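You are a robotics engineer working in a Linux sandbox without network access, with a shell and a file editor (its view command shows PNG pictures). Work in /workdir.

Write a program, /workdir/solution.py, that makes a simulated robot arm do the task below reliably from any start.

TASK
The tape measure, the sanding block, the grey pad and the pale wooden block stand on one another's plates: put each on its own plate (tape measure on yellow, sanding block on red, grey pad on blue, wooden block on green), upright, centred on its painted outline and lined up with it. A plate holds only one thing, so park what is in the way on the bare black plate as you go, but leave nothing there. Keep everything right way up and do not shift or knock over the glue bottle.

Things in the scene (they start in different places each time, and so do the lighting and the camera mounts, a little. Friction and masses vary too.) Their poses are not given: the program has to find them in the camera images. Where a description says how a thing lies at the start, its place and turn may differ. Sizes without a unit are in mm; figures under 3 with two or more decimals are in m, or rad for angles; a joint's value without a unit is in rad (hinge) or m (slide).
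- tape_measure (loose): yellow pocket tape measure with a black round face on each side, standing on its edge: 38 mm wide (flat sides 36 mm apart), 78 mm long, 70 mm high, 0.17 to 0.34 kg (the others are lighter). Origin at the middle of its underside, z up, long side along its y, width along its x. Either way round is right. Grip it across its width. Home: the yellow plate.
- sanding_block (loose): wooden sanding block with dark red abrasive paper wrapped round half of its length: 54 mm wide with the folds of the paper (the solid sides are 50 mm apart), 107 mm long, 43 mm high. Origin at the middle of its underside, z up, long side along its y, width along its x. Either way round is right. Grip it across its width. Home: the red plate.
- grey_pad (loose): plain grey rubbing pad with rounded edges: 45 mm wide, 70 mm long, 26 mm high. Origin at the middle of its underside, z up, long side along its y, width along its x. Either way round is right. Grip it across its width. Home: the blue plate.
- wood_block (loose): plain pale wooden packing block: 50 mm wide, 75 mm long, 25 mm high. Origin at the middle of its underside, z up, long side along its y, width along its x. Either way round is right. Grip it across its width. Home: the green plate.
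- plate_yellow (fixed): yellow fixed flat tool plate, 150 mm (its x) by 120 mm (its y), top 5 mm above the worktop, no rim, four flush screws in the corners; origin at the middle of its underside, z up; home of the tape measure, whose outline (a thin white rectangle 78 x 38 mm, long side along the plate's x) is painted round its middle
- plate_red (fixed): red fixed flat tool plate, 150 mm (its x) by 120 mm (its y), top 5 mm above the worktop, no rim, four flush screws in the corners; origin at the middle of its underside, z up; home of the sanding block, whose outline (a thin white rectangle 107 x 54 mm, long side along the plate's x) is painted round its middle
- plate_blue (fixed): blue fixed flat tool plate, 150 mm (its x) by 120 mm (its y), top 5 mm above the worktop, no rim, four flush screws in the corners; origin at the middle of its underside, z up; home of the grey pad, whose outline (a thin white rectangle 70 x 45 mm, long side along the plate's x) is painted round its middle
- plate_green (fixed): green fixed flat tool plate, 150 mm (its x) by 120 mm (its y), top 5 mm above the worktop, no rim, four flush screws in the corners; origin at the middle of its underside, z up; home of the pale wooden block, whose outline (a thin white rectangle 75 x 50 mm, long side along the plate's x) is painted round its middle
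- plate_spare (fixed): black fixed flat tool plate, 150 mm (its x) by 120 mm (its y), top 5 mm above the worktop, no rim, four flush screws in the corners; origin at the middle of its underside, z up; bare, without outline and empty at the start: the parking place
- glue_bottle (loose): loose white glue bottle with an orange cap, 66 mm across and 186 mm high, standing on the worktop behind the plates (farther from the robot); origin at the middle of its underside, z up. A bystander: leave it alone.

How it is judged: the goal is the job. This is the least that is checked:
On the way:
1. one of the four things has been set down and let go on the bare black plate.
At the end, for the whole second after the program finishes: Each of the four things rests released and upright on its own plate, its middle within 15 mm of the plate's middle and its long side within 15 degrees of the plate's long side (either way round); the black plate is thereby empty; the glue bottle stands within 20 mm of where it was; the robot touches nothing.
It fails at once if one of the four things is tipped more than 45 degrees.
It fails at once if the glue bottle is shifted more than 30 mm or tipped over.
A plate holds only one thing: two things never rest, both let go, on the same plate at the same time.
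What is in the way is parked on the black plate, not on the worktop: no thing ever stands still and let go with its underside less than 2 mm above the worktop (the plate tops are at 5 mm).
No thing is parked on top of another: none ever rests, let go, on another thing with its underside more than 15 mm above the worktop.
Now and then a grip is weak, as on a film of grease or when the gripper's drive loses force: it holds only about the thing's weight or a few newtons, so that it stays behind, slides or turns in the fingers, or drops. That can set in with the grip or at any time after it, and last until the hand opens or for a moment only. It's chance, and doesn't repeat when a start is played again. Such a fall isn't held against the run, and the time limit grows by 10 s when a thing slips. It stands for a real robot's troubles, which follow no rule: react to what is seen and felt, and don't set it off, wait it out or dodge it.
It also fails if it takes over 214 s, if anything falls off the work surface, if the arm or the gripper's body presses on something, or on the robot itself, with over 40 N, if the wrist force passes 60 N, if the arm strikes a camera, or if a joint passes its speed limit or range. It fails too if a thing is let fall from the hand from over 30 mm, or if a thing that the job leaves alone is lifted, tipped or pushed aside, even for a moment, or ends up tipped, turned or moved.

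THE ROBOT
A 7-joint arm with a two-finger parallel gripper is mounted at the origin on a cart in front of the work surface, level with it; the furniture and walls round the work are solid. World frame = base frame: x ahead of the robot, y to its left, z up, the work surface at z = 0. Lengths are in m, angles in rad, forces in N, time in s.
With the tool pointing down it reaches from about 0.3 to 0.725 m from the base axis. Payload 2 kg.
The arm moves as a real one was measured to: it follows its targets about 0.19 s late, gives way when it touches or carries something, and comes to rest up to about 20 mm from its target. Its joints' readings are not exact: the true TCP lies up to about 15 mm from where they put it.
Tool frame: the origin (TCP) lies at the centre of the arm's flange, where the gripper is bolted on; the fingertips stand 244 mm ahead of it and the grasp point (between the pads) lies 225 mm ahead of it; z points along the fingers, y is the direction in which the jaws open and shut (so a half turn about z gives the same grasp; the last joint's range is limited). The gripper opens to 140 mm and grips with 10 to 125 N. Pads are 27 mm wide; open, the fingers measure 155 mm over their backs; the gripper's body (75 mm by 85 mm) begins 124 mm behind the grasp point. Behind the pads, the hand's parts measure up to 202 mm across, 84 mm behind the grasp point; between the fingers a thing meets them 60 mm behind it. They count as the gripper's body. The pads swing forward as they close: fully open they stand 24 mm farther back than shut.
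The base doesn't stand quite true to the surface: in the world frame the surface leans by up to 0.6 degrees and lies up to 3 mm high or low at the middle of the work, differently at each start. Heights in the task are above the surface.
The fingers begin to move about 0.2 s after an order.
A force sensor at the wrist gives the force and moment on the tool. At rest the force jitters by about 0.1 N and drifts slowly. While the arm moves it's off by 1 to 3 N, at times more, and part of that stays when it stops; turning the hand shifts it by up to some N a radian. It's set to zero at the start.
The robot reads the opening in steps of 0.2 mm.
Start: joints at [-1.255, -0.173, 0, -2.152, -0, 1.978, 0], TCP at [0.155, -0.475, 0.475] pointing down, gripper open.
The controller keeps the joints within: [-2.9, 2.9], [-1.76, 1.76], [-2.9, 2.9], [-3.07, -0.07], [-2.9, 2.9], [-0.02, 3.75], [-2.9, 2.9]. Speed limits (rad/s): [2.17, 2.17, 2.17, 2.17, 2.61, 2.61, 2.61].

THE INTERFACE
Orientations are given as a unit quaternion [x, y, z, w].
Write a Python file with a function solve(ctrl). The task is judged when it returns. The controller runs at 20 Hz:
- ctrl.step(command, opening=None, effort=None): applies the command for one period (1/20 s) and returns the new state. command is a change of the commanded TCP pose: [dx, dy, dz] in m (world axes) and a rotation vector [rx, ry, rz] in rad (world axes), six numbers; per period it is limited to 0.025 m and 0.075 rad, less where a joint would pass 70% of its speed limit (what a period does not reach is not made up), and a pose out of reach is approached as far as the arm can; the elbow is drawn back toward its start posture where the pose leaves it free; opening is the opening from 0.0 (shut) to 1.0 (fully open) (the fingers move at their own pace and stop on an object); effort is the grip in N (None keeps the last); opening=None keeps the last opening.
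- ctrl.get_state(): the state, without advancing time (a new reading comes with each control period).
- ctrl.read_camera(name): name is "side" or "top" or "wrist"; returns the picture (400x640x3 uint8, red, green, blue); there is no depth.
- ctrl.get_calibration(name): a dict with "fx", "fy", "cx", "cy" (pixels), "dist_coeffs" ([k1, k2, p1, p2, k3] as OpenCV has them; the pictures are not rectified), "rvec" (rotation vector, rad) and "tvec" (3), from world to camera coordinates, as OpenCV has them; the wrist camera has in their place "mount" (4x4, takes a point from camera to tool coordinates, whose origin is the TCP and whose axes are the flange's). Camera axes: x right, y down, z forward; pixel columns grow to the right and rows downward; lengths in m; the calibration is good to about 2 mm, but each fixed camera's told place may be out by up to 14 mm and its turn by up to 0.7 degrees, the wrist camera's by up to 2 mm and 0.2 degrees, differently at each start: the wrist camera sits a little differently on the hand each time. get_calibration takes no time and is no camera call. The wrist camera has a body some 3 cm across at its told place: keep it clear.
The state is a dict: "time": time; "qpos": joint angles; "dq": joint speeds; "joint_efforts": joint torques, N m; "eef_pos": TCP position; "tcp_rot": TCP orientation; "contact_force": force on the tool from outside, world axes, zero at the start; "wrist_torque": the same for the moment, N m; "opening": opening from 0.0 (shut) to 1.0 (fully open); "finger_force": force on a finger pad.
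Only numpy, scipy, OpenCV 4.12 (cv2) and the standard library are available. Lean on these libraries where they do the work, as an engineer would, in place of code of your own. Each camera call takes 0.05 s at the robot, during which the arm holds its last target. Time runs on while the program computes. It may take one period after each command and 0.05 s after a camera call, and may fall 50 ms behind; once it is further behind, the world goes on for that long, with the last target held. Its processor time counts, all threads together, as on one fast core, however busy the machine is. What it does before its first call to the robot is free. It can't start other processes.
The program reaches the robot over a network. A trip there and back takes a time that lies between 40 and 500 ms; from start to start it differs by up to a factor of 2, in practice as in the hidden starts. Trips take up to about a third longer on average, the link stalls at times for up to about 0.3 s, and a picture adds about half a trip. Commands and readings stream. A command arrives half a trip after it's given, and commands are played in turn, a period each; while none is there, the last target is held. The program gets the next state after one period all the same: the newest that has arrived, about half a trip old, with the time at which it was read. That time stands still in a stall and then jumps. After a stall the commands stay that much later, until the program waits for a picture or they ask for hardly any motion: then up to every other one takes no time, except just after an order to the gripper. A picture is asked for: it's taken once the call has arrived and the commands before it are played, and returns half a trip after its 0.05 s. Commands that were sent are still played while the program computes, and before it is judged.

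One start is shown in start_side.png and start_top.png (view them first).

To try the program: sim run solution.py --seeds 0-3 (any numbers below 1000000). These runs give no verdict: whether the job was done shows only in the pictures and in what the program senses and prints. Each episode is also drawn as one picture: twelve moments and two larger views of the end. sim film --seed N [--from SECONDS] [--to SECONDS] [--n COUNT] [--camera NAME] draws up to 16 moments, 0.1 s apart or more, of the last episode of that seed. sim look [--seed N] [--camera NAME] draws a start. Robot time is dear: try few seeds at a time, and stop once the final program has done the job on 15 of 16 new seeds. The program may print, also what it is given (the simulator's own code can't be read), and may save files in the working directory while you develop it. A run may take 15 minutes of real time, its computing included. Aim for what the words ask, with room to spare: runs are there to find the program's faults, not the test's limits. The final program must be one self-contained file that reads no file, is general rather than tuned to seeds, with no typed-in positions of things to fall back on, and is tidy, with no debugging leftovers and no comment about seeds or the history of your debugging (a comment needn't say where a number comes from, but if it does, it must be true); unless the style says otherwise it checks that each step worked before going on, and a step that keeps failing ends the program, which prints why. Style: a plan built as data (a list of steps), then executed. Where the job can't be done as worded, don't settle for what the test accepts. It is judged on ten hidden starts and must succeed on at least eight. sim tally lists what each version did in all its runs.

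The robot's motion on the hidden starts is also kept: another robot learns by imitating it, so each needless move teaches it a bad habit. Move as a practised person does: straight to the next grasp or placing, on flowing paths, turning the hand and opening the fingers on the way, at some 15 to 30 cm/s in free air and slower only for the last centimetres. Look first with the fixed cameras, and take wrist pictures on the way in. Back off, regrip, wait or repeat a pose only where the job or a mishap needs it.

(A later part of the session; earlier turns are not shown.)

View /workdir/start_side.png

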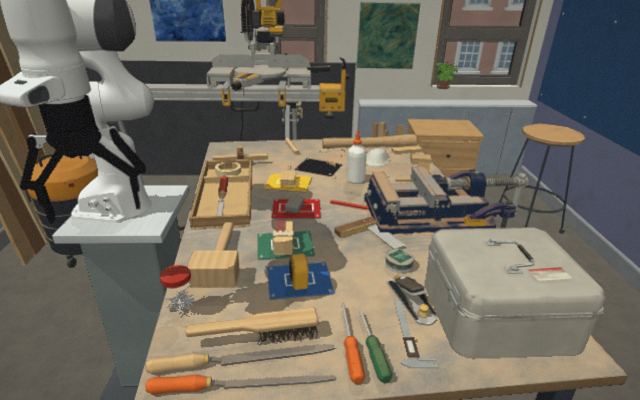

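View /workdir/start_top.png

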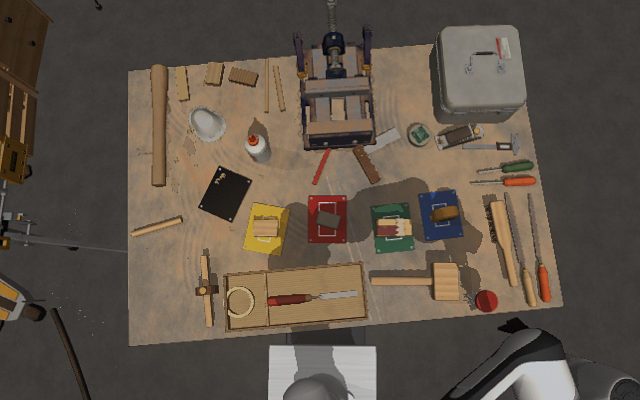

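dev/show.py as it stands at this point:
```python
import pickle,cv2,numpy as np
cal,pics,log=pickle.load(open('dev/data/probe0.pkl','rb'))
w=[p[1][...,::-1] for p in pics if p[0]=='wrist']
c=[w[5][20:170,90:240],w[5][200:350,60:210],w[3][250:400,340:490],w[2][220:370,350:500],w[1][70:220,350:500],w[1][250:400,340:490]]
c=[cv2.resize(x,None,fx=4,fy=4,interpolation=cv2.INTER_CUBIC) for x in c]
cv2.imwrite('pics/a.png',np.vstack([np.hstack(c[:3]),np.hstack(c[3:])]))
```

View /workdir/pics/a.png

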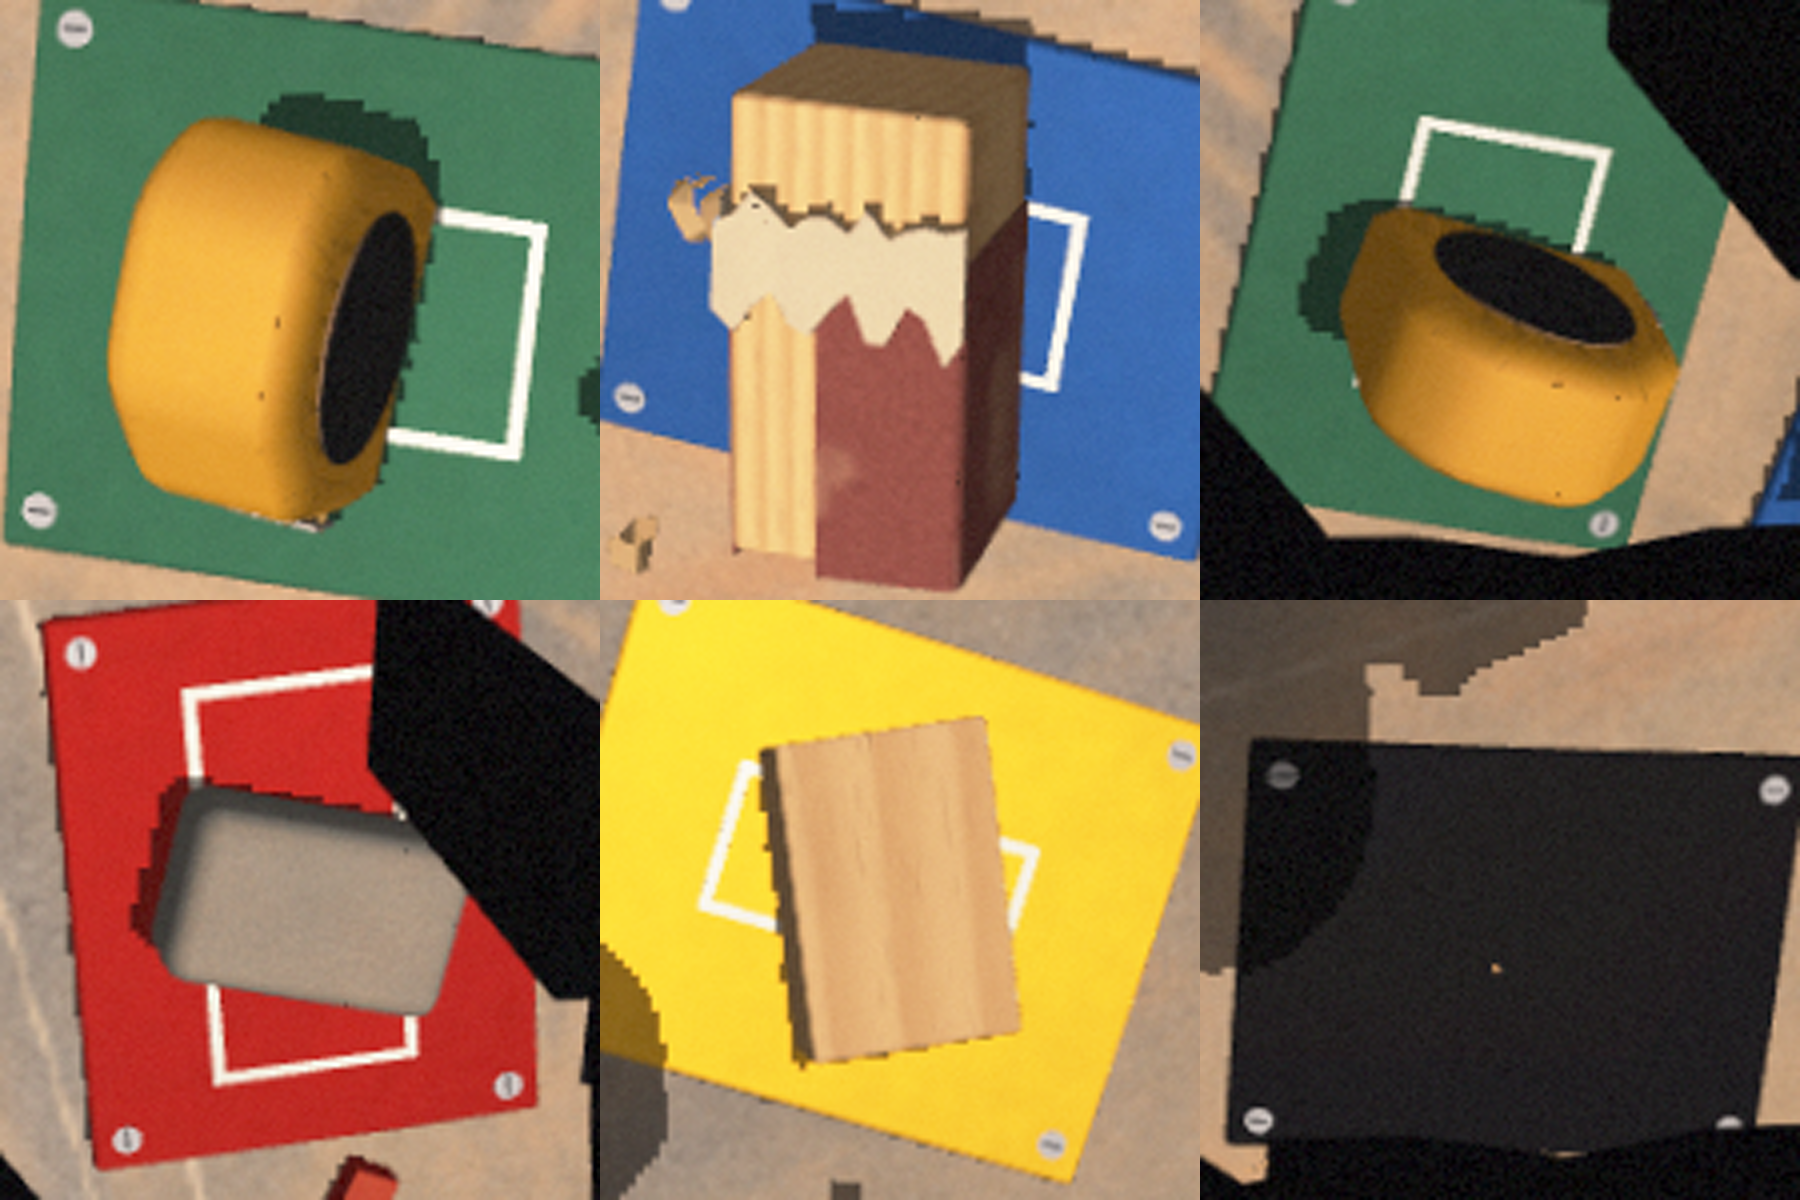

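```bash
cd /workdir; cat > dev/p1_head.py <<'E'
"""Put four things back on their own plates, parking on the black plate as needed.

The top camera finds the plates and the things, and a plan (a list of steps) is built from
that. Each step is then carried out with a wrist picture on the way in, and is checked.
Poses are 4x4 matrices in the frame of the arm's readings; units are m, rad, N and s.
"""
import itertools
from dataclasses import dataclass

import cv2
import numpy as np
from scipy.optimize import least_squares, linear_sum_assignment
from scipy.spatial.transform import Rotation

cv2.setNumThreads(1)


class Failure(Exception):
    """The job cannot go on."""


# ---------------------------------------------------------------- geometry

def frame(position, rotation):
    pose = np.eye(4)
    pose[:3, :3] = rotation.as_matrix()
    pose[:3, 3] = position
    return pose


def upright(position, yaw):
    return frame(position, Rotation.from_euler("z", yaw))


def yaw_of(pose):
    return np.arctan2(pose[1, 0], pose[0, 0])


def half_turn(angle):
    """The angle folded into +-90 degrees, for what is the same either way round."""
    return (angle + np.pi / 2) % np.pi - np.pi / 2


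def transform(pose, points):
    return points @ pose[:3, :3].T + pose[:3, 3]


def nudged(pose, changes):
    """The poses made by rows of (shift, rotation vector) in the pose's own axes."""
    changes = np.atleast_2d(changes)
    local = np.tile(np.eye(4), (len(changes), 1, 1))
    local[:, :3, :3] = Rotation.from_rotvec(changes[:, 3:]).as_matrix()
    local[:, :3, 3] = changes[:, :3]
    return pose @ local


def box(xs, ys, zs):
    return np.array(list(itertools.product(xs, ys, zs)), float)


def block_shape(width, length, height, radius=0.0):
    """Points whose convex hull is a block with rounded edges, standing on the origin."""
    ball = box(*[(-1, 0, 1)] * 3)
    ball = ball[ball.any(axis=1)]
    ball *= radius / np.linalg.norm(ball, axis=1, keepdims=True)
    x, y = width / 2 - radius, length / 2 - radius
    core = box((-x, x), (-y, y), (radius, height - radius))
    return np.unique((core[:, None] + ball).reshape(-1, 3), axis=0)


def case_shape(width, length, height, bevel=0.004, squareness=0.72):
    """Points whose convex hull is a squarish disc standing on its edge."""
    turn = np.linspace(0, 2 * np.pi, 32, endpoint=False)
    y, z = (np.sign(c) * np.abs(c) ** squareness for c in (np.cos(turn), np.sin(turn)))
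    rings = [(width / 2 - bevel, 0.0), (width / 2, bevel)]
    return np.vstack([np.c_[np.full(len(y), side * x), y * (length / 2 - inset),
                            z * (height / 2 - inset) + height / 2]
                      for x, inset in rings for side in (-1, 1)])


# ---------------------------------------------------------------- the scene

PLATE_TOP = 0.005
PLATE_SHAPE = box((-0.075, 0.075), (-0.06, 0.06), (-0.003, 0.0))
SPARE = "black"


@dataclass(eq=False)
class Plate:
    name: str
    pose: np.ndarray = None     # middle of its top face, x along its long side
    shape = PLATE_SHAPE

    @property
    def colours(self):
        return (self.name,)

    @property
    def seat(self):
        """The pose of a thing that stands centred and lined up on this plate."""
        return self.pose @ upright((0, 0, 0), np.pi / 2)


@dataclass(eq=False)
class Thing:
    name: str
    home: str
    size: tuple                 # width between the gripped sides, length, height
    shape: np.ndarray
    colours: tuple              # the first one tells it from the other things
    grasp_height: float         # of the grasp point above its underside
    pose: np.ndarray = None     # middle of its underside, y along its long side


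def make_things():
    tape, sander = (0.036, 0.078, 0.070), (0.050, 0.107, 0.043)
    pad, wood = (0.045, 0.070, 0.026), (0.050, 0.075, 0.025)
    return [
        Thing("tape measure", "yellow", tape, case_shape(*tape), ("amber", "black"), 0.042),
        Thing("sanding block", "red", sander, block_shape(*sander), ("maroon", "wood"), 0.029),
        Thing("grey pad", "blue", pad, block_shape(*pad, 0.005), ("grey",), 0.024),
        Thing("wooden block", "green", wood, block_shape(*wood), ("wood",), 0.024),
    ]


E
cat > dev/p2_vision.py <<'E'
# ---------------------------------------------------------------- vision

# Hue (degrees), saturation and value (0..1) as (none below, full from, full to, none above).
ANY = (-2, -1, 400, 401)
COLOURS = {
    "yellow": ((32, 39, 72, 85), (0.52, 0.64, 1, 2), ANY),
    "red": ((-25, -15, 8, 16), (0.55, 0.68, 1, 2), (0.08, 0.14, 1, 2)),
    "blue": ((190, 200, 235, 250), (0.25, 0.40, 1, 2), (0.08, 0.14, 1, 2)),
    "green": ((90, 110, 170, 185), (0.18, 0.30, 1, 2), (0.06, 0.11, 1, 2)),
    "black": (ANY, (-2, -1, 0.30, 0.50), (-2, -1, 0.26, 0.46)),
    "amber": ((20, 28, 48, 56), (0.58, 0.70, 1, 2), ANY),
    "maroon": ((-25, -15, 12, 20), (0.28, 0.38, 0.62, 0.74), ANY),
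    "wood": ((14, 22, 58, 72), (0.14, 0.26, 0.54, 0.66), (0.12, 0.25, 1, 2)),
    "grey": (ANY, (-2, -1, 0.24, 0.34), (0.08, 0.18, 0.74, 0.88)),
}
OUTLINE_POINTS = 72


class Camera:
    def __init__(self, calibration):
        c = calibration
        self.matrix = np.array([[c["fx"], 0, c["cx"]], [0, c["fy"], c["cy"]], [0, 0, 1]])
        self.maps = cv2.initUndistortRectifyMap(self.matrix, np.asarray(c["dist_coeffs"]), None,
                                                self.matrix, (640, 400), cv2.CV_16SC2)
        if "mount" in c:
            self.pose = np.asarray(c["mount"])      # in the tool frame
        else:
            self.pose = np.linalg.inv(frame(c["tvec"], Rotation.from_rotvec(c["rvec"])))


class View:
    """An undistorted picture, and the fitting of known shapes to the edges in it."""

    def __init__(self, picture, camera, pose, occluders=()):
        self.picture = cv2.remap(picture, *camera.maps, cv2.INTER_LINEAR,
                                 borderMode=cv2.BORDER_REPLICATE)
        self.projection = camera.matrix @ np.linalg.inv(pose)[:3]
        self.origin = pose[:3, 3]
        self.focal = camera.matrix[0, 0]
        smooth = cv2.GaussianBlur(self.picture, (0, 0), 0.7)
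        self.hsv = cv2.split(cv2.cvtColor(smooth, cv2.COLOR_RGB2HSV))
        # Chromaticity and a little log brightness, so that shadows make only weak edges.
        red, green, blue = cv2.split(smooth.astype(np.float32) + 10)
        total = red + green + blue
        self.features = cv2.merge([red / total, green / total, blue / total,
                                   0.12 * cv2.log(total)])
        self.visible = np.ones(picture.shape[:2], np.float32)
        for points in occluders:
            self.hide(points)

    def project(self, points):
        pixels = transform(self.projection, points)
        return pixels[..., :2] / pixels[..., 2:]

    def hide(self, points):
        """Disregard the part of the picture covered by the hull of these points."""
        hull = cv2.convexHull(self.project(points).round().astype(np.int32))
        cv2.fillConvexPoly(self.visible, hull, 0)

    def likeness(self, colours):
        """How well (0..1) each pixel matches one of the named colours."""
        levels = np.arange(256)
        scales = ((levels * 2 + 60) % 360 - 60, levels / 255, levels / 255)
        maps = []
        for colour in colours:
            h, s, v = (cv2.LUT(channel, np.interp(scale, band, (0, 1, 1, 0)).astype(np.float32))
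                       for channel, scale, band in zip(self.hsv, scales, COLOURS[colour]))
            maps.append(h * s * v)
        return np.maximum.reduce(maps)

    @staticmethod
    def sample(image, pixels):
        return cv2.remap(image, pixels.astype(np.float32), None, cv2.INTER_LINEAR)

    def outline(self, shape, pose):
        """Evenly spread points of the shape on its silhouette, and their outward normals."""
        pixels = self.project(transform(pose, shape))
        hull = cv2.convexHull(pixels.astype(np.float32), returnPoints=False).ravel()
        hull = np.r_[hull, hull[0]]
        sides = np.diff(pixels[hull], axis=0)
        lengths = np.linalg.norm(sides, axis=1)
        run = np.r_[0, np.cumsum(lengths)]
        at = (np.arange(OUTLINE_POINTS) + 0.5) * run[-1] / OUTLINE_POINTS
        points = np.column_stack([np.interp(at, run, c) for c in shape[hull].T])
        side = np.searchsorted(run, at) - 1
        return points, sides[side, ::-1] * (1, -1) / lengths[side, None]

    def contrast(self, pixels, normals, span):
        jump = (self.sample(self.features, pixels - span * normals)
                - self.sample(self.features, pixels + span * normals))
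        return np.sqrt(np.einsum("...i,...i", jump, jump))

    def evidence(self, own, pixels, normals, span):
        """How much (0..1) each place looks like an edge with the colours `own` inside it."""
        contrast = self.contrast(pixels, normals, span)
        inside = self.sample(own, pixels - (span + 1) * normals)
        outside = self.sample(own, pixels + (span + 1) * normals)
        return (contrast / (contrast + 0.05) * (0.15 + 0.85 * inside) * (1 - 0.5 * outside)
                * self.sample(self.visible, pixels))

    def search(self, shape, own, pose, reach, stride):
        """The best pose on a grid, within `reach` of `pose` along and about its own axes."""
        counts = np.ceil(np.asarray(reach) / np.repeat((stride, 0.12), 3) - 1e-9).astype(int)
        axes = [np.linspace(-r, r, 2 * n + 1) for r, n in zip(reach, counts)]
        shifts = box(*axes[:3]) @ pose[:3, :3].T @ self.projection[:, :3].T
        span = max(1.0, 0.7 * stride * self.focal / np.linalg.norm(pose[:3, 3] - self.origin))
        best = (-1.0, None)
        for turn in box(*axes[3:]):
            turned = nudged(pose, np.r_[0, 0, 0, turn])[0]
            points, normals = self.outline(shape, turned)
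            pixels = (transform(self.projection, transform(turned, points))
                      + shifts[:, None]).astype(np.float32)
            scores = self.evidence(own, pixels[..., :2] / pixels[..., 2:],
                                   normals.astype(np.float32), span).mean(axis=1)
            if scores.max() > best[0]:
                best = (scores.max(), np.r_[box(*axes[:3])[scores.argmax()], turn])
        return nudged(pose, best[1])[0]

    def refine(self, shape, own, pose, free, window):
        """Pull the silhouette onto edges up to `window` pixels away.

        Returns the pose and the share of the silhouette in sight that lies on an edge."""
        points, normals = self.outline(shape, pose)
        pixels = self.project(transform(pose, points))
        offsets = np.arange(-window, window + 0.1, 0.25)
        trial = pixels + offsets[:, None, None] * normals
        evidence = self.evidence(own, trial, normals, 1.5)
        peak = (evidence * self.contrast(trial, normals, 1.0)).argmax(axis=0)
        weight = evidence[peak, np.arange(len(peak))]
        in_sight = self.sample(self.visible, trial).min(axis=0) > 0.5
        if in_sight.sum() < OUTLINE_POINTS / 6:
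            return pose, 0.0
        # One unit of the fit's parameters is 1 mm or 0.01 rad.
        units = np.diag(np.repeat((0.001, 0.01), 3))[free]
        slopes = np.column_stack([
            ((self.project(transform(moved, points)) - pixels) * normals).sum(axis=1)
            for moved in nudged(pose, units)])
        rows = np.vstack([slopes * (weight * in_sight)[:, None], 0.03 * np.eye(len(units))])
        wanted = np.r_[offsets[peak] * weight * in_sight, np.zeros(len(units))]
        change = least_squares(lambda x: rows @ x - wanted, np.zeros(len(units)), lambda x: rows.copy(),
                               loss="cauchy", f_scale=0.6, max_nfev=12).x
        on_edge = (np.abs(slopes @ change - offsets[peak]) < 2.5) & (weight > 0.15)
        return nudged(pose, change @ units)[0], on_edge[in_sight].mean()

    def fit(self, body, guess, reach, stride=0.005):
        """Find a plate or thing near `guess`. Returns its pose and the fit's quality (0..1).

        `reach` says how far off the guess may be, along and about the body's own axes."""
        own = self.likeness(body.colours)
        free = np.flatnonzero(reach)
        pose = self.search(body.shape, own, guess, reach, stride)
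        scale = self.focal / np.linalg.norm(pose[:3, 3] - self.origin)
        for window in (max(2.0, stride * scale), max(2.0, 0.003 * scale)):
            pose, quality = self.refine(body.shape, own, pose, free, window)
        return pose, quality


def ring(radius_from, radius_to, cell):
    """An averaging kernel shaped as a ring."""
    axis = np.arange(-round(radius_to / cell), round(radius_to / cell) + 1) * cell
    radius = np.hypot(*np.meshgrid(axis, axis))
    kernel = ((radius >= radius_from) & (radius <= radius_to)).astype(np.float32)
    return kernel / kernel.sum()


def find_plates(view):
    """The five plates in a top view: the likeliest patch of each colour within reach."""
    cell = 0.005
    x, y = np.meshgrid(np.arange(0.1, 0.9, cell), np.arange(-0.8, 0.8, cell), indexing="ij")
    ground = np.dstack([x, y, np.full_like(x, PLATE_TOP)])
    pixels = view.project(ground)
    reachable = (np.hypot(x, y) > 0.3) & (np.hypot(x, y) < 0.76) & (x > 0.25)
    plates = {}
    for name in ("yellow", "red", "blue", "green", SPARE):
        likeness = view.sample(view.likeness((name,)), pixels)
        response = (cv2.filter2D(likeness, -1, ring(0.035, 0.07, cell))
                    - cv2.filter2D(likeness, -1, ring(0.095, 0.12, cell)))
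        middle = ground.reshape(-1, 3)[(response * reachable).argmax()]
        plate = plates[name] = Plate(name)
        plate.pose, quality = view.fit(plate, upright(middle, 0),
                                       (0.024, 0.024, 0, 0, 0, np.pi / 2), 0.006)
        if quality < 0.55:
            raise Failure(f"the {name} plate was not found")
    return plates


def find_things(view, things, plates):
    """Locate the things in a top view. Returns the plate on which each one stands."""
    taken = [plate for plate in plates.values() if plate.name != SPARE]
    patch = box(np.linspace(-0.03, 0.03, 15), np.linspace(-0.045, 0.045, 21), (0.03,))
    shares = np.zeros((len(things), len(taken)))
    for i, thing in enumerate(things):
        likeness = view.likeness(thing.colours[:1])
        for j, plate in enumerate(taken):
            if plate.name != thing.home:
                pixels = view.project(transform(plate.pose, patch))
                shares[i, j] = view.sample(likeness * (1 - view.likeness(plate.colours)), pixels[None]).mean()
    places = {}
    for i, j in zip(*linear_sum_assignment(np.sqrt(shares), maximize=True)):
        thing, plate = things[i], taken[j]
        thing.pose, quality = view.fit(thing, plate.pose, (0.03, 0.03, 0, 0, 0, np.pi / 2))
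        if quality < 0.5:
            raise Failure(f"the {thing.name} was not found")
        places[thing] = plate
    return places


E
cat > dev/t_top.py <<'E'
import pickle,time,sys
src=open('dev/p1_head.py').read()+open('dev/p2_vision.py').read()
exec(src)
cal,pics,log=pickle.load(open('dev/data/probe0.pkl','rb'))
cam=Camera(cal['top'])
def draw(v,im,b,pose,k=1,col=(255,0,255)):
    p=(v.project(transform(pose,b.shape))+.5)*k-.5
    cv2.polylines(im,[cv2.convexHull((p*16).astype(np.int32))],True,col,1,cv2.LINE_AA,4)
out=[]
of=View.fit
def fit(s,*a,**k):
    r=of(s,*a,**k);qs.append(round(float(r[1]),2));return r
View.fit=fit
ol=linear_sum_assignment
def linear_sum_assignment(m,maximize):
    v=sorted(sum(m[i,p[i]] for i in range(4)) for p in itertools.permutations(range(4)));qs.append(('margin',round(float(v[-1]-v[-2]),2)));return ol(m,maximize=True)
a,b=int(sys.argv[1]),int(sys.argv[2])
for s in range(a,b):
    im=cv2.imread(f'dev/top/{s}.png')[...,::-1].copy();qs=[]
    t=time.process_time();v=View(im,cam,cam.pose);th=make_things()
    o=cv2.resize(v.picture,None,fx=2,fy=2,interpolation=cv2.INTER_CUBIC)
    try:
        pl=find_plates(v);w=find_things(v,th,pl)
        print(s,round(time.process_time()-t,2),qs,[w[x].name for x in th])
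        for x in list(pl.values())+th: draw(v,o,x,x.pose,2)
    except Failure as e: print(s,e,qs)
    out.append(o[280:540,330:970,::-1])
while len(out)%3: out.append(out[0]*0)
cv2.imwrite('pics/a.png',np.vstack([np.hstack(out[i:i+3]) for i in range(0,len(out),3)]))
E
OMP_NUM_THREADS=1 python3 dev/t_top.py 1 25
```

View /workdir/pics/a.png

```text
1 0.25 [1.0, 1.0, 1.0, 0.83, 1.0, ('margin', 0.56), 1.0, 1.0, 1.0, 0.99] ['blue', 'green', 'red', 'yellow']
2 0.25 [1.0, 1.0, 1.0, 0.86, 0.99, ('margin', 0.71), 1.0, 1.0, 1.0, 1.0] ['blue', 'green', 'red', 'yellow']
3 the black plate was not found [1.0, 1.0, 0.94, 0.9, 0.38]
4 0.24 [1.0, 1.0, 1.0, 0.9, 0.99, ('margin', 0.67), 1.0, 0.96, 1.0, 1.0] ['blue', 'green', 'yellow', 'red']
5 0.24 [1.0, 1.0, 0.85, 1.0, 1.0, ('margin', 0.54), 1.0, 0.97, 1.0, 0.99] ['green', 'blue', 'red', 'yellow']
6 0.24 [1.0, 0.99, 0.93, 0.9, 1.0, ('margin', 0.58), 1.0, 0.97, 1.0, 1.0] ['blue', 'green', 'yellow', 'red']
7 0.24 [1.0, 1.0, 1.0, 0.82, 1.0, ('margin', 0.7), 1.0, 0.89, 1.0, 1.0] ['blue', 'green', 'yellow', 'red']
8 0.24 [1.0, 1.0, 0.9, 1.0, 0.99, ('margin', 0.45), 1.0, 0.97, 1.0, 1.0] ['green', 'blue', 'red', 'yellow']
9 0.24 [0.97, 1.0, 0.9, 0.96, 0.96, ('margin', 0.62), 1.0, 1.0, 1.0, 1.0] ['green', 'blue', 'yellow', 'red']
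10 0.24 [1.0, 1.0, 1.0, 0.83, 1.0, ('margin', 0.48), 1.0, 0.96, 1.0, 1.0] ['blue', 'green', 'yellow', 'red']
11 0.24 [1.0, 1.0, 0.93, 0.83, 1.0, ('margin', 0.69), 1.0, 1.0, 1.0, 1.0] ['blue', 'green', 'yellow', 'red']
12 0.22 [1.0, 1.0, 0.94, 0.85, 1.0, ('margin', 0.72), 1.0, 0.97, 1.0, 1.0] ['blue', 'green', 'yellow', 'red']
13 0.22 [1.0, 1.0, 0.89, 0.97, 1.0, ('margin', 0.57), 1.0, 1.0, 1.0, 1.0] ['green', 'blue', 'yellow', 'red']
14 0.23 [1.0, 1.0, 0.88, 1.0, 1.0, ('margin', 0.58), 1.0, 0.97, 1.0, 1.0] ['green', 'blue', 'yellow', 'red']
15 0.24 [0.99, 0.99, 0.9, 1.0, 1.0, ('margin', 0.67), 1.0, 1.0, 1.0, 1.0] ['green', 'blue', 'red', 'yellow']
16 0.24 [0.99, 1.0, 0.92, 1.0, 1.0, ('margin', 0.67), 1.0, 1.0, 1.0, 1.0] ['green', 'blue', 'red', 'yellow']
17 0.24 [1.0, 1.0, 1.0, 0.79, 1.0, ('margin', 0.26), 1.0, 1.0, 0.76, 1.0] ['blue', 'green', 'red', 'yellow']
18 0.25 [1.0, 1.0, 0.99, 0.85, 1.0, ('margin', 0.69), 1.0, 0.97, 1.0, 1.0] ['blue', 'green', 'red', 'yellow']
19 0.25 [1.0, 0.99, 0.86, 0.97, 1.0, ('margin', 0.56), 1.0, 1.0, 1.0, 1.0] ['green', 'blue', 'yellow', 'red']
20 0.24 [1.0, 1.0, 0.89, 0.97, 1.0, ('margin', 0.64), 1.0, 1.0, 1.0, 1.0] ['green', 'blue', 'red', 'yellow']
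21 0.24 [0.99, 1.0, 0.81, 1.0, 0.97, ('margin', 0.56), 0.96, 0.92, 1.0, 1.0] ['green', 'blue', 'yellow', 'red']
22 0.24 [0.99, 0.99, 0.97, 0.86, 0.99, ('margin', 0.56), 1.0, 0.99, 1.0, 1.0] ['blue', 'green', 'yellow', 'red']
23 0.24 [0.97, 1.0, 1.0, 0.89, 0.97, ('margin', 0.53), 1.0, 1.0, 1.0, 1.0] ['blue', 'green', 'red', 'yellow']
24 0.23 [1.0, 1.0, 0.9, 0.92, 0.86, ('margin', 0.56), 1.0, 0.94, 1.0, 1.0] ['green', 'blue', 'yellow', 'red']
```

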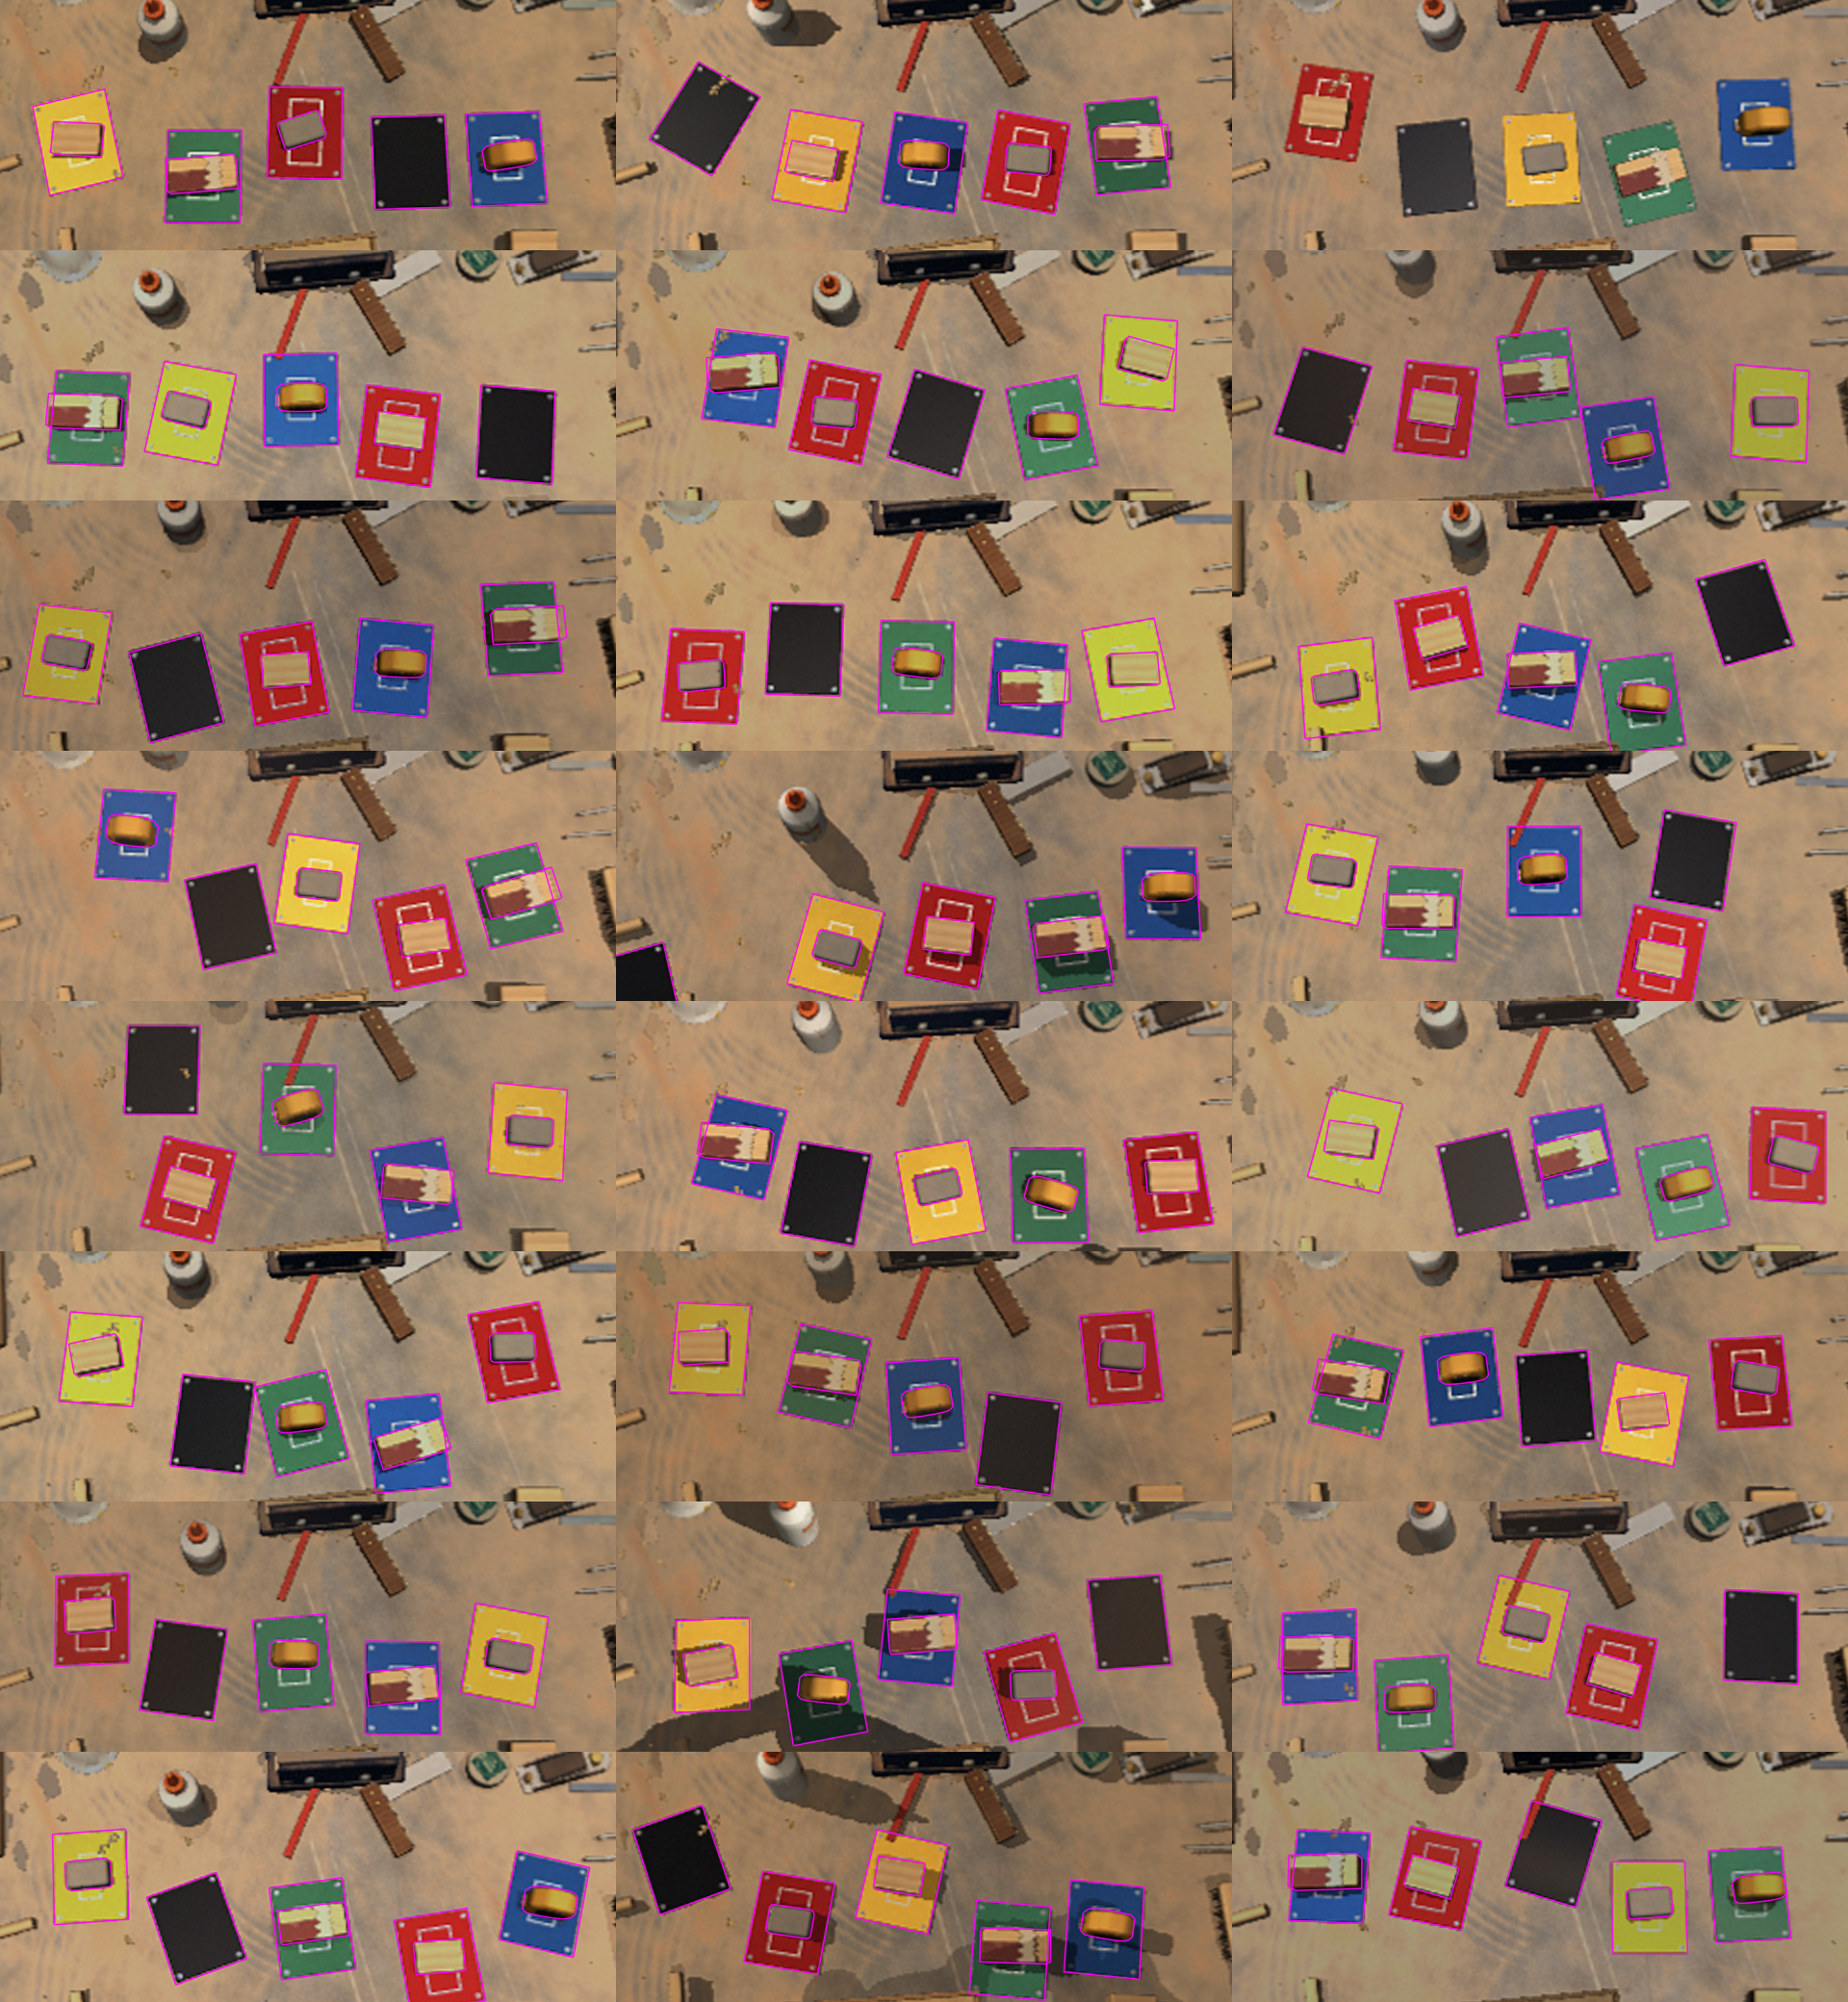

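```bash
cd /workdir; for s in $(seq 25 72); do f=$(sim look --seed $s --camera top | awk '{print $2}'); mv $f dev/top/$s.png; done; cat > dev/t_col.py <<'E'
import pickle,time,sys
exec(open('dev/p1_head.py').read()+open('dev/p2_vision.py').read())
np.set_printoptions(precision=2,suppress=True,linewidth=200)
cal,pics,log=pickle.load(open('dev/data/probe0.pkl','rb'))
cam=Camera(cal['top']);D={};G=[]
for s in range(1,73):
    im=cv2.imread(f'dev/top/{s}.png')[...,::-1].copy()
    v=View(im,cam,cam.pose);th=make_things()
    try: pl=find_plates(v);w=find_things(v,th,pl)
    except Failure as e: print(s,e);continue
    hsv=np.dstack(v.hsv).astype(np.float32)*np.float32([2,1/255,1/255]);hsv[...,0]=(hsv[...,0]+60)%360-60
    def med(pose,pts): return np.median(v.sample(hsv,v.project(transform(pose,pts))[None])[0],axis=0)
    for p in pl.values(): D.setdefault(p.name,[]).append(med(p.pose,box((-.062,.062),np.linspace(-.035,.035,9),(0,))))
    for t in th: D.setdefault(t.name,[]).append(med(t.pose,box(np.linspace(-.01,.01,5),np.linspace(-.02,.02,9),(t.size[2],))))
    cap=v.likeness(('red','amber'))
    P=np.array([p.pose[:2,3] for p in pl.values()])
    G.append([P[:,0].min(),P[:,0].max(),P[:,1].min(),P[:,1].max(),np.linalg.norm(P,axis=1).max(),min(np.linalg.norm(a-b) for a,b in itertools.combinations(P,2)),max(abs(half_turn(yaw_of(p.pose))) for p in pl.values()),max(np.linalg.norm((t.pose-w[t].pose)[:2,3]) for t in th)])
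    if {w[th[0]].name,w[th[1]].name}!={'green','blue'}: print(s,[w[t].name for t in th])
for k,a in D.items(): print(k,np.min(a,0),np.median(a,0),np.max(a,0))
print(np.min(G,0),np.max(G,0))
E
OMP_NUM_THREADS=1 python3 dev/t_col.py
```

```text
3 the black plate was not found
39 the black plate was not found
yellow [38.    0.65  0.64] [48.77  0.72  0.78] [64.    0.77  0.92]
red [0.1  0.69 0.53] [2.   0.83 0.64] [8.   0.84 0.79]
blue [214.     0.49   0.36] [218.     0.7    0.51] [222.     0.74   0.65]
green [119.88   0.29   0.23] [140.     0.44   0.42] [152.     0.49   0.56]
black [-41.25   0.03   0.06] [24.08  0.09  0.14] [263.15   0.36   0.29]
tape measure [32.94  0.64  0.64] [37.41  0.7   0.76] [52.12  0.74  0.89]
sanding block [21.12  0.33  0.55] [29.49  0.46  0.64] [42.95  0.53  0.76]
grey pad [30.    0.18  0.45] [32.    0.26  0.54] [35.59  0.34  0.64]
wooden block [30.56  0.35  0.64] [33.45  0.46  0.75] [55.55  0.53  0.83]
[ 0.41  0.52 -0.42  0.25  0.63  0.14  0.08  0.  ] [ 0.56  0.7  -0.25  0.46  0.75  0.2   0.74  0.02]
```

```bash
cd /workdir; python3 - <<'E'
s=open('dev/p2_vision.py').read()
s=s.replace("ANY = (-2, -1, 400, 401)","ANY = (-401, -400, 400, 401)")
s=s.replace('"grey": (ANY, (-2, -1, 0.24, 0.34), (0.08, 0.18, 0.74, 0.88))','"grey": (ANY, (-2, -1, 0.28, 0.44), (0.08, 0.18, 0.76, 0.90))')
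s=s.replace('(0.14, 0.26, 0.54, 0.66)','(0.18, 0.34, 0.55, 0.66)').replace('(-2, -1, 0.30, 0.50)','(-2, -1, 0.36, 0.52)').replace('(20, 28, 48, 56), (0.58, 0.70','(20, 28, 52, 62), (0.56, 0.68')
s=s.replace('"yellow": ((32, 39, 72, 85)','"yellow": ((28, 36, 72, 85)').replace('(-25, -15, 8, 16), (0.55, 0.68','(-25, -15, 10, 18), (0.52, 0.66').replace("(0.18, 0.30, 1, 2)","(0.15, 0.27, 1, 2)")
open('dev/p2_vision.py','w').write(s)
E
OMP_NUM_THREADS=1 python3 dev/t_top.py 1 73 | awk '{print}' | cut -c1-150
cat > dev/t_b.py <<'E'
import pickle,time,sys
exec(open('dev/p1_head.py').read()+open('dev/p2_vision.py').read())
np.set_printoptions(precision=3,suppress=True,linewidth=200)
cal,pics,log=pickle.load(open('dev/data/probe0.pkl','rb'))
cam=Camera(cal['top']);D=[];C=[]
for s in range(1,73):
    im=cv2.imread(f'dev/top/{s}.png')[...,::-1].copy()
    v=View(im,cam,cam.pose);th=make_things();pl=find_plates(v);w=find_things(v,th,pl)
    COLOURS['o']=((8,12,24,28),(.65,.75,1,2),(.3,.4,1,2))
    x,y=np.meshgrid(np.arange(.6,.9,.003),np.arange(0.05,.35,.003));g=np.dstack([x,y,x*0+.17])
    r=cv2.filter2D(v.sample(v.likeness(['o']),v.project(g)),-1,ring(0,.013,.003));b=g.reshape(-1,3)[r.argmax()]
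    P=[p.pose[:2,3] for p in pl.values()]
    def seg(a,c): u=np.clip((b[:2]-a)@(c-a)/((c-a)@(c-a)),0,1);return np.linalg.norm(a+u*(c-a)-b[:2])
    D.append([s,*b[:2],r.max(),min(np.linalg.norm(p-b[:2]) for p in P),min(np.linalg.norm(t.pose[:2,3]-b[:2]) for t in th),min(seg(a,c) for a,c in itertools.combinations(P,2))])
D=np.array(D);print(D[D[:,6].argsort()[:14]]);print(D.min(0),D.max(0))
E
OMP_NUM_THREADS=1 python3 dev/t_b.py
```

```text
1 0.25 [1.0, 1.0, 1.0, 0.85, 1.0, ('margin', 0.75), 1.0, 1.0, 1.0, 0.99] ['blue', 'green', 'red', 'yellow']
2 0.23 [1.0, 1.0, 1.0, 0.88, 0.99, ('margin', 0.72), 1.0, 1.0, 1.0, 1.0] ['blue', 'green', 'red', 'yellow']
3 0.22 [1.0, 1.0, 0.94, 0.9, 1.0, ('margin', 0.66), 1.0, 1.0, 1.0, 0.99] ['blue', 'green', 'yellow', 'red']
4 0.21 [1.0, 1.0, 1.0, 0.9, 1.0, ('margin', 0.52), 1.0, 0.93, 1.0, 1.0] ['blue', 'green', 'yellow', 'red']
5 0.21 [1.0, 1.0, 0.85, 1.0, 1.0, ('margin', 0.57), 1.0, 0.94, 1.0, 0.99] ['green', 'blue', 'red', 'yellow']
6 0.21 [1.0, 1.0, 0.93, 0.9, 1.0, ('margin', 0.49), 1.0, 0.96, 1.0, 1.0] ['blue', 'green', 'yellow', 'red']
7 0.22 [1.0, 1.0, 1.0, 0.82, 1.0, ('margin', 0.66), 1.0, 0.93, 1.0, 1.0] ['blue', 'green', 'yellow', 'red']
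8 0.22 [1.0, 1.0, 0.9, 1.0, 1.0, ('margin', 0.56), 1.0, 0.93, 1.0, 1.0] ['green', 'blue', 'red', 'yellow']
9 0.22 [0.97, 1.0, 0.9, 0.96, 1.0, ('margin', 0.68), 1.0, 1.0, 1.0, 1.0] ['green', 'blue', 'yellow', 'red']
10 0.22 [1.0, 1.0, 1.0, 0.83, 1.0, ('margin', 0.67), 1.0, 0.96, 1.0, 1.0] ['blue', 'green', 'yellow', 'red']
11 0.22 [1.0, 1.0, 0.93, 0.83, 1.0, ('margin', 0.69), 1.0, 1.0, 1.0, 1.0] ['blue', 'green', 'yellow', 'red']
12 0.22 [1.0, 1.0, 0.94, 0.88, 1.0, ('margin', 0.64), 1.0, 0.97, 1.0, 1.0] ['blue', 'green', 'yellow', 'red']
13 0.21 [1.0, 1.0, 0.89, 0.97, 1.0, ('margin', 0.62), 1.0, 1.0, 1.0, 1.0] ['green', 'blue', 'yellow', 'red']
14 0.21 [1.0, 1.0, 0.88, 1.0, 1.0, ('margin', 0.6), 1.0, 0.97, 1.0, 1.0] ['green', 'blue', 'yellow', 'red']
15 0.21 [0.99, 1.0, 0.9, 1.0, 1.0, ('margin', 0.6), 1.0, 0.93, 1.0, 1.0] ['green', 'blue', 'red', 'yellow']
16 0.22 [0.99, 1.0, 0.92, 1.0, 1.0, ('margin', 0.72), 1.0, 0.97, 1.0, 1.0] ['green', 'blue', 'red', 'yellow']
17 0.21 [1.0, 1.0, 1.0, 0.79, 1.0, ('margin', 0.6), 1.0, 1.0, 1.0, 1.0] ['blue', 'green', 'red', 'yellow']
18 0.22 [1.0, 1.0, 0.99, 0.85, 1.0, ('margin', 0.72), 1.0, 0.97, 1.0, 1.0] ['blue', 'green', 'red', 'yellow']
19 0.22 [1.0, 0.97, 0.86, 0.99, 1.0, ('margin', 0.6), 1.0, 1.0, 1.0, 1.0] ['green', 'blue', 'yellow', 'red']
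20 0.21 [1.0, 1.0, 0.89, 0.99, 1.0, ('margin', 0.66), 1.0, 1.0, 1.0, 1.0] ['green', 'blue', 'red', 'yellow']
21 0.22 [0.99, 1.0, 0.81, 1.0, 1.0, ('margin', 0.61), 1.0, 0.96, 1.0, 1.0] ['green', 'blue', 'yellow', 'red']
22 0.22 [0.99, 1.0, 0.97, 0.86, 1.0, ('margin', 0.54), 1.0, 0.93, 1.0, 1.0] ['blue', 'green', 'yellow', 'red']
23 0.22 [0.99, 1.0, 1.0, 0.89, 0.99, ('margin', 0.77), 1.0, 1.0, 1.0, 1.0] ['blue', 'green', 'red', 'yellow']
24 0.22 [1.0, 1.0, 0.9, 0.93, 0.86, ('margin', 0.37), 1.0, 0.89, 1.0, 1.0] ['green', 'blue', 'yellow', 'red']
25 0.22 [1.0, 1.0, 0.89, 0.88, 1.0, ('margin', 0.6), 1.0, 1.0, 1.0, 1.0] ['green', 'blue', 'yellow', 'red']
26 0.22 [1.0, 1.0, 1.0, 0.85, 1.0, ('margin', 0.66), 1.0, 1.0, 1.0, 1.0] ['blue', 'green', 'yellow', 'red']
27 0.22 [1.0, 1.0, 0.9, 1.0, 0.99, ('margin', 0.63), 1.0, 0.97, 1.0, 0.99] ['green', 'blue', 'red', 'yellow']
28 0.22 [1.0, 1.0, 0.9, 0.99, 1.0, ('margin', 0.73), 1.0, 1.0, 1.0, 1.0] ['green', 'blue', 'yellow', 'red']
29 0.22 [1.0, 1.0, 0.93, 0.94, 1.0, ('margin', 0.52), 1.0, 1.0, 1.0, 1.0] ['green', 'blue', 'yellow', 'red']
30 0.22 [1.0, 1.0, 1.0, 0.86, 1.0, ('margin', 0.67), 1.0, 0.99, 1.0, 1.0] ['blue', 'green', 'red', 'yellow']
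31 0.22 [0.99, 1.0, 0.93, 0.89, 1.0, ('margin', 0.65), 1.0, 1.0, 1.0, 1.0] ['green', 'blue', 'red', 'yellow']
32 0.22 [1.0, 1.0, 0.99, 0.9, 1.0, ('margin', 0.56), 1.0, 0.85, 1.0, 1.0] ['blue', 'green', 'yellow', 'red']
33 0.22 [1.0, 1.0, 0.92, 1.0, 1.0, ('margin', 0.82), 1.0, 0.9, 1.0, 1.0] ['green', 'blue', 'red', 'yellow']
34 0.22 [1.0, 1.0, 0.75, 1.0, 1.0, ('margin', 0.57), 1.0, 0.97, 1.0, 1.0] ['green', 'blue', 'yellow', 'red']
35 0.22 [1.0, 1.0, 0.83, 1.0, 1.0, ('margin', 0.53), 0.99, 1.0, 1.0, 1.0] ['green', 'blue', 'yellow', 'red']
36 0.22 [1.0, 1.0, 0.88, 1.0, 1.0, ('margin', 0.65), 1.0, 1.0, 1.0, 1.0] ['green', 'blue', 'red', 'yellow']
37 0.23 [1.0, 1.0, 1.0, 0.9, 1.0, ('margin', 0.63), 1.0, 1.0, 1.0, 1.0] ['blue', 'green', 'yellow', 'red']
38 0.22 [1.0, 1.0, 1.0, 0.9, 1.0, ('margin', 0.62), 1.0, 1.0, 1.0, 1.0] ['blue', 'green', 'red', 'yellow']
39 0.22 [1.0, 1.0, 0.9, 1.0, 1.0, ('margin', 0.62), 1.0, 1.0, 1.0, 0.99] ['green', 'blue', 'yellow', 'red']
40 0.22 [1.0, 1.0, 0.83, 1.0, 1.0, ('margin', 0.61), 1.0, 0.99, 1.0, 1.0] ['green', 'blue', 'red', 'yellow']
41 0.23 [1.0, 1.0, 0.85, 0.97, 1.0, ('margin', 0.61), 1.0, 0.99, 1.0, 1.0] ['green', 'blue', 'red', 'yellow']
42 0.22 [1.0, 1.0, 1.0, 0.9, 1.0, ('margin', 0.61), 1.0, 0.99, 1.0, 1.0] ['blue', 'green', 'yellow', 'red']
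43 0.22 [1.0, 1.0, 1.0, 0.82, 1.0, ('margin', 0.61), 1.0, 1.0, 1.0, 1.0] ['blue', 'green', 'yellow', 'red']
44 0.22 [0.99, 1.0, 1.0, 0.85, 1.0, ('margin', 0.74), 1.0, 0.97, 1.0, 1.0] ['blue', 'green', 'yellow', 'red']
45 0.21 [1.0, 1.0, 0.89, 0.93, 1.0, ('margin', 0.53), 1.0, 1.0, 1.0, 1.0] ['green', 'blue', 'red', 'yellow']
46 0.22 [1.0, 1.0, 0.96, 0.81, 1.0, ('margin', 0.65), 1.0, 1.0, 1.0, 1.0] ['blue', 'green', 'red', 'yellow']
47 0.22 [1.0, 1.0, 1.0, 0.89, 1.0, ('margin', 0.72), 1.0, 1.0, 1.0, 1.0] ['blue', 'green', 'red', 'yellow']
48 0.22 [1.0, 1.0, 0.88, 0.93, 1.0, ('margin', 0.57), 1.0, 0.97, 1.0, 0.97] ['green', 'blue', 'red', 'yellow']
49 0.22 [1.0, 1.0, 0.79, 1.0, 1.0, ('margin', 0.61), 1.0, 0.99, 1.0, 1.0] ['green', 'blue', 'yellow', 'red']
50 0.22 [0.99, 1.0, 0.94, 0.9, 1.0, ('margin', 0.68), 1.0, 0.99, 1.0, 0.99] ['blue', 'green', 'red', 'yellow']
51 0.22 [1.0, 1.0, 1.0, 0.78, 1.0, ('margin', 0.61), 1.0, 0.99, 1.0, 1.0] ['blue', 'green', 'yellow', 'red']
52 0.22 [1.0, 1.0, 0.89, 1.0, 0.99, ('margin', 0.64), 1.0, 1.0, 1.0, 1.0] ['green', 'blue', 'red', 'yellow']
53 0.21 [1.0, 1.0, 1.0, 0.85, 1.0, ('margin', 0.69), 1.0, 0.99, 1.0, 1.0] ['blue', 'green', 'yellow', 'red']
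54 0.22 [0.92, 1.0, 1.0, 0.85, 1.0, ('margin', 0.57), 0.99, 0.97, 1.0, 1.0] ['blue', 'green', 'yellow', 'red']
55 0.22 [1.0, 1.0, 1.0, 0.82, 1.0, ('margin', 0.75), 1.0, 0.99, 1.0, 1.0] ['blue', 'green', 'yellow', 'red']
56 0.22 [1.0, 1.0, 0.9, 1.0, 1.0, ('margin', 0.65), 1.0, 0.99, 1.0, 1.0] ['green', 'blue', 'yellow', 'red']
57 0.22 [1.0, 1.0, 0.9, 1.0, 1.0, ('margin', 0.65), 1.0, 0.99, 1.0, 1.0] ['green', 'blue', 'yellow', 'red']
58 0.21 [1.0, 1.0, 0.82, 0.9, 1.0, ('margin', 0.59), 1.0, 0.99, 1.0, 1.0] ['green', 'blue', 'yellow', 'red']
59 0.22 [0.99, 1.0, 0.9, 1.0, 1.0, ('margin', 0.62), 1.0, 0.99, 1.0, 1.0] ['green', 'blue', 'yellow', 'red']
60 0.22 [1.0, 1.0, 1.0, 0.78, 1.0, ('margin', 0.65), 1.0, 1.0, 1.0, 1.0] ['blue', 'green', 'yellow', 'red']
61 0.22 [1.0, 1.0, 1.0, 0.89, 1.0, ('margin', 0.66), 1.0, 0.93, 1.0, 1.0] ['blue', 'green', 'yellow', 'red']
62 0.21 [1.0, 0.97, 0.9, 1.0, 1.0, ('margin', 0.72), 1.0, 0.92, 1.0, 1.0] ['green', 'blue', 'red', 'yellow']
63 0.21 [1.0, 1.0, 0.85, 1.0, 1.0, ('margin', 0.57), 0.93, 1.0, 1.0, 1.0] ['green', 'blue', 'yellow', 'red']
64 0.22 [1.0, 1.0, 0.99, 0.81, 1.0, ('margin', 0.49), 1.0, 0.89, 1.0, 1.0] ['blue', 'green', 'yellow', 'red']
65 0.21 [1.0, 1.0, 1.0, 0.83, 1.0, ('margin', 0.66), 1.0, 1.0, 1.0, 1.0] ['blue', 'green', 'yellow', 'red']
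66 0.22 [0.97, 1.0, 0.81, 0.94, 0.99, ('margin', 0.64), 1.0, 0.96, 1.0, 1.0] ['green', 'blue', 'red', 'yellow']
67 0.21 [1.0, 1.0, 0.89, 1.0, 1.0, ('margin', 0.62), 1.0, 0.99, 1.0, 0.99] ['green', 'blue', 'yellow', 'red']
68 0.22 [1.0, 0.99, 0.93, 0.99, 1.0, ('margin', 0.66), 1.0, 1.0, 1.0, 0.99] ['green', 'blue', 'red', 'yellow']
69 0.21 [1.0, 1.0, 1.0, 0.89, 1.0, ('margin', 0.62), 1.0, 1.0, 1.0, 1.0] ['blue', 'green', 'yellow', 'red']
70 0.22 [1.0, 1.0, 1.0, 0.75, 1.0, ('margin', 0.66), 1.0, 0.99, 1.0, 1.0] ['blue', 'green', 'red', 'yellow']
71 0.21 [1.0, 0.99, 0.92, 0.83, 1.0, ('margin', 0.52), 1.0, 0.97, 1.0, 1.0] ['blue', 'green', 'red', 'yellow']
72 0.22 [1.0, 1.0, 1.0, 0.76, 0.99, ('margin', 0.65), 1.0, 0.97, 1.0, 1.0] ['blue', 'green', 'red', 'yellow']
[[41.     0.717  0.152  0.243  0.165  0.163  0.097]
 [30.     0.759  0.164  0.641  0.167  0.17   0.097]
 [ 5.     0.711  0.14   0.68   0.164  0.168  0.102]
 [52.     0.744  0.203  0.884  0.167  0.185  0.102]
 [42.     0.708  0.188  0.35   0.15   0.151  0.103]
 [59.     0.69   0.152  0.649  0.201  0.198  0.106]
 [54.     0.72   0.227  0.335  0.17   0.167  0.114]
 [19.     0.717  0.164  0.699  0.185  0.213  0.115]
 [35.     0.708  0.191  0.425  0.197  0.184  0.116]
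 [22.     0.717  0.2    0.768  0.195  0.193  0.119]
 [36.     0.726  0.149  0.648  0.219  0.223  0.119]
 [27.     0.732  0.143  0.656  0.202  0.198  0.12 ]
 [17.     0.771  0.155  0.61   0.163  0.163  0.122]
 [67.     0.705  0.191  0.642  0.164  0.162  0.123]]
[1.    0.69  0.122 0.17  0.126 0.129 0.097] [72.     0.831  0.317  0.921  0.264  0.307  0.227]
```

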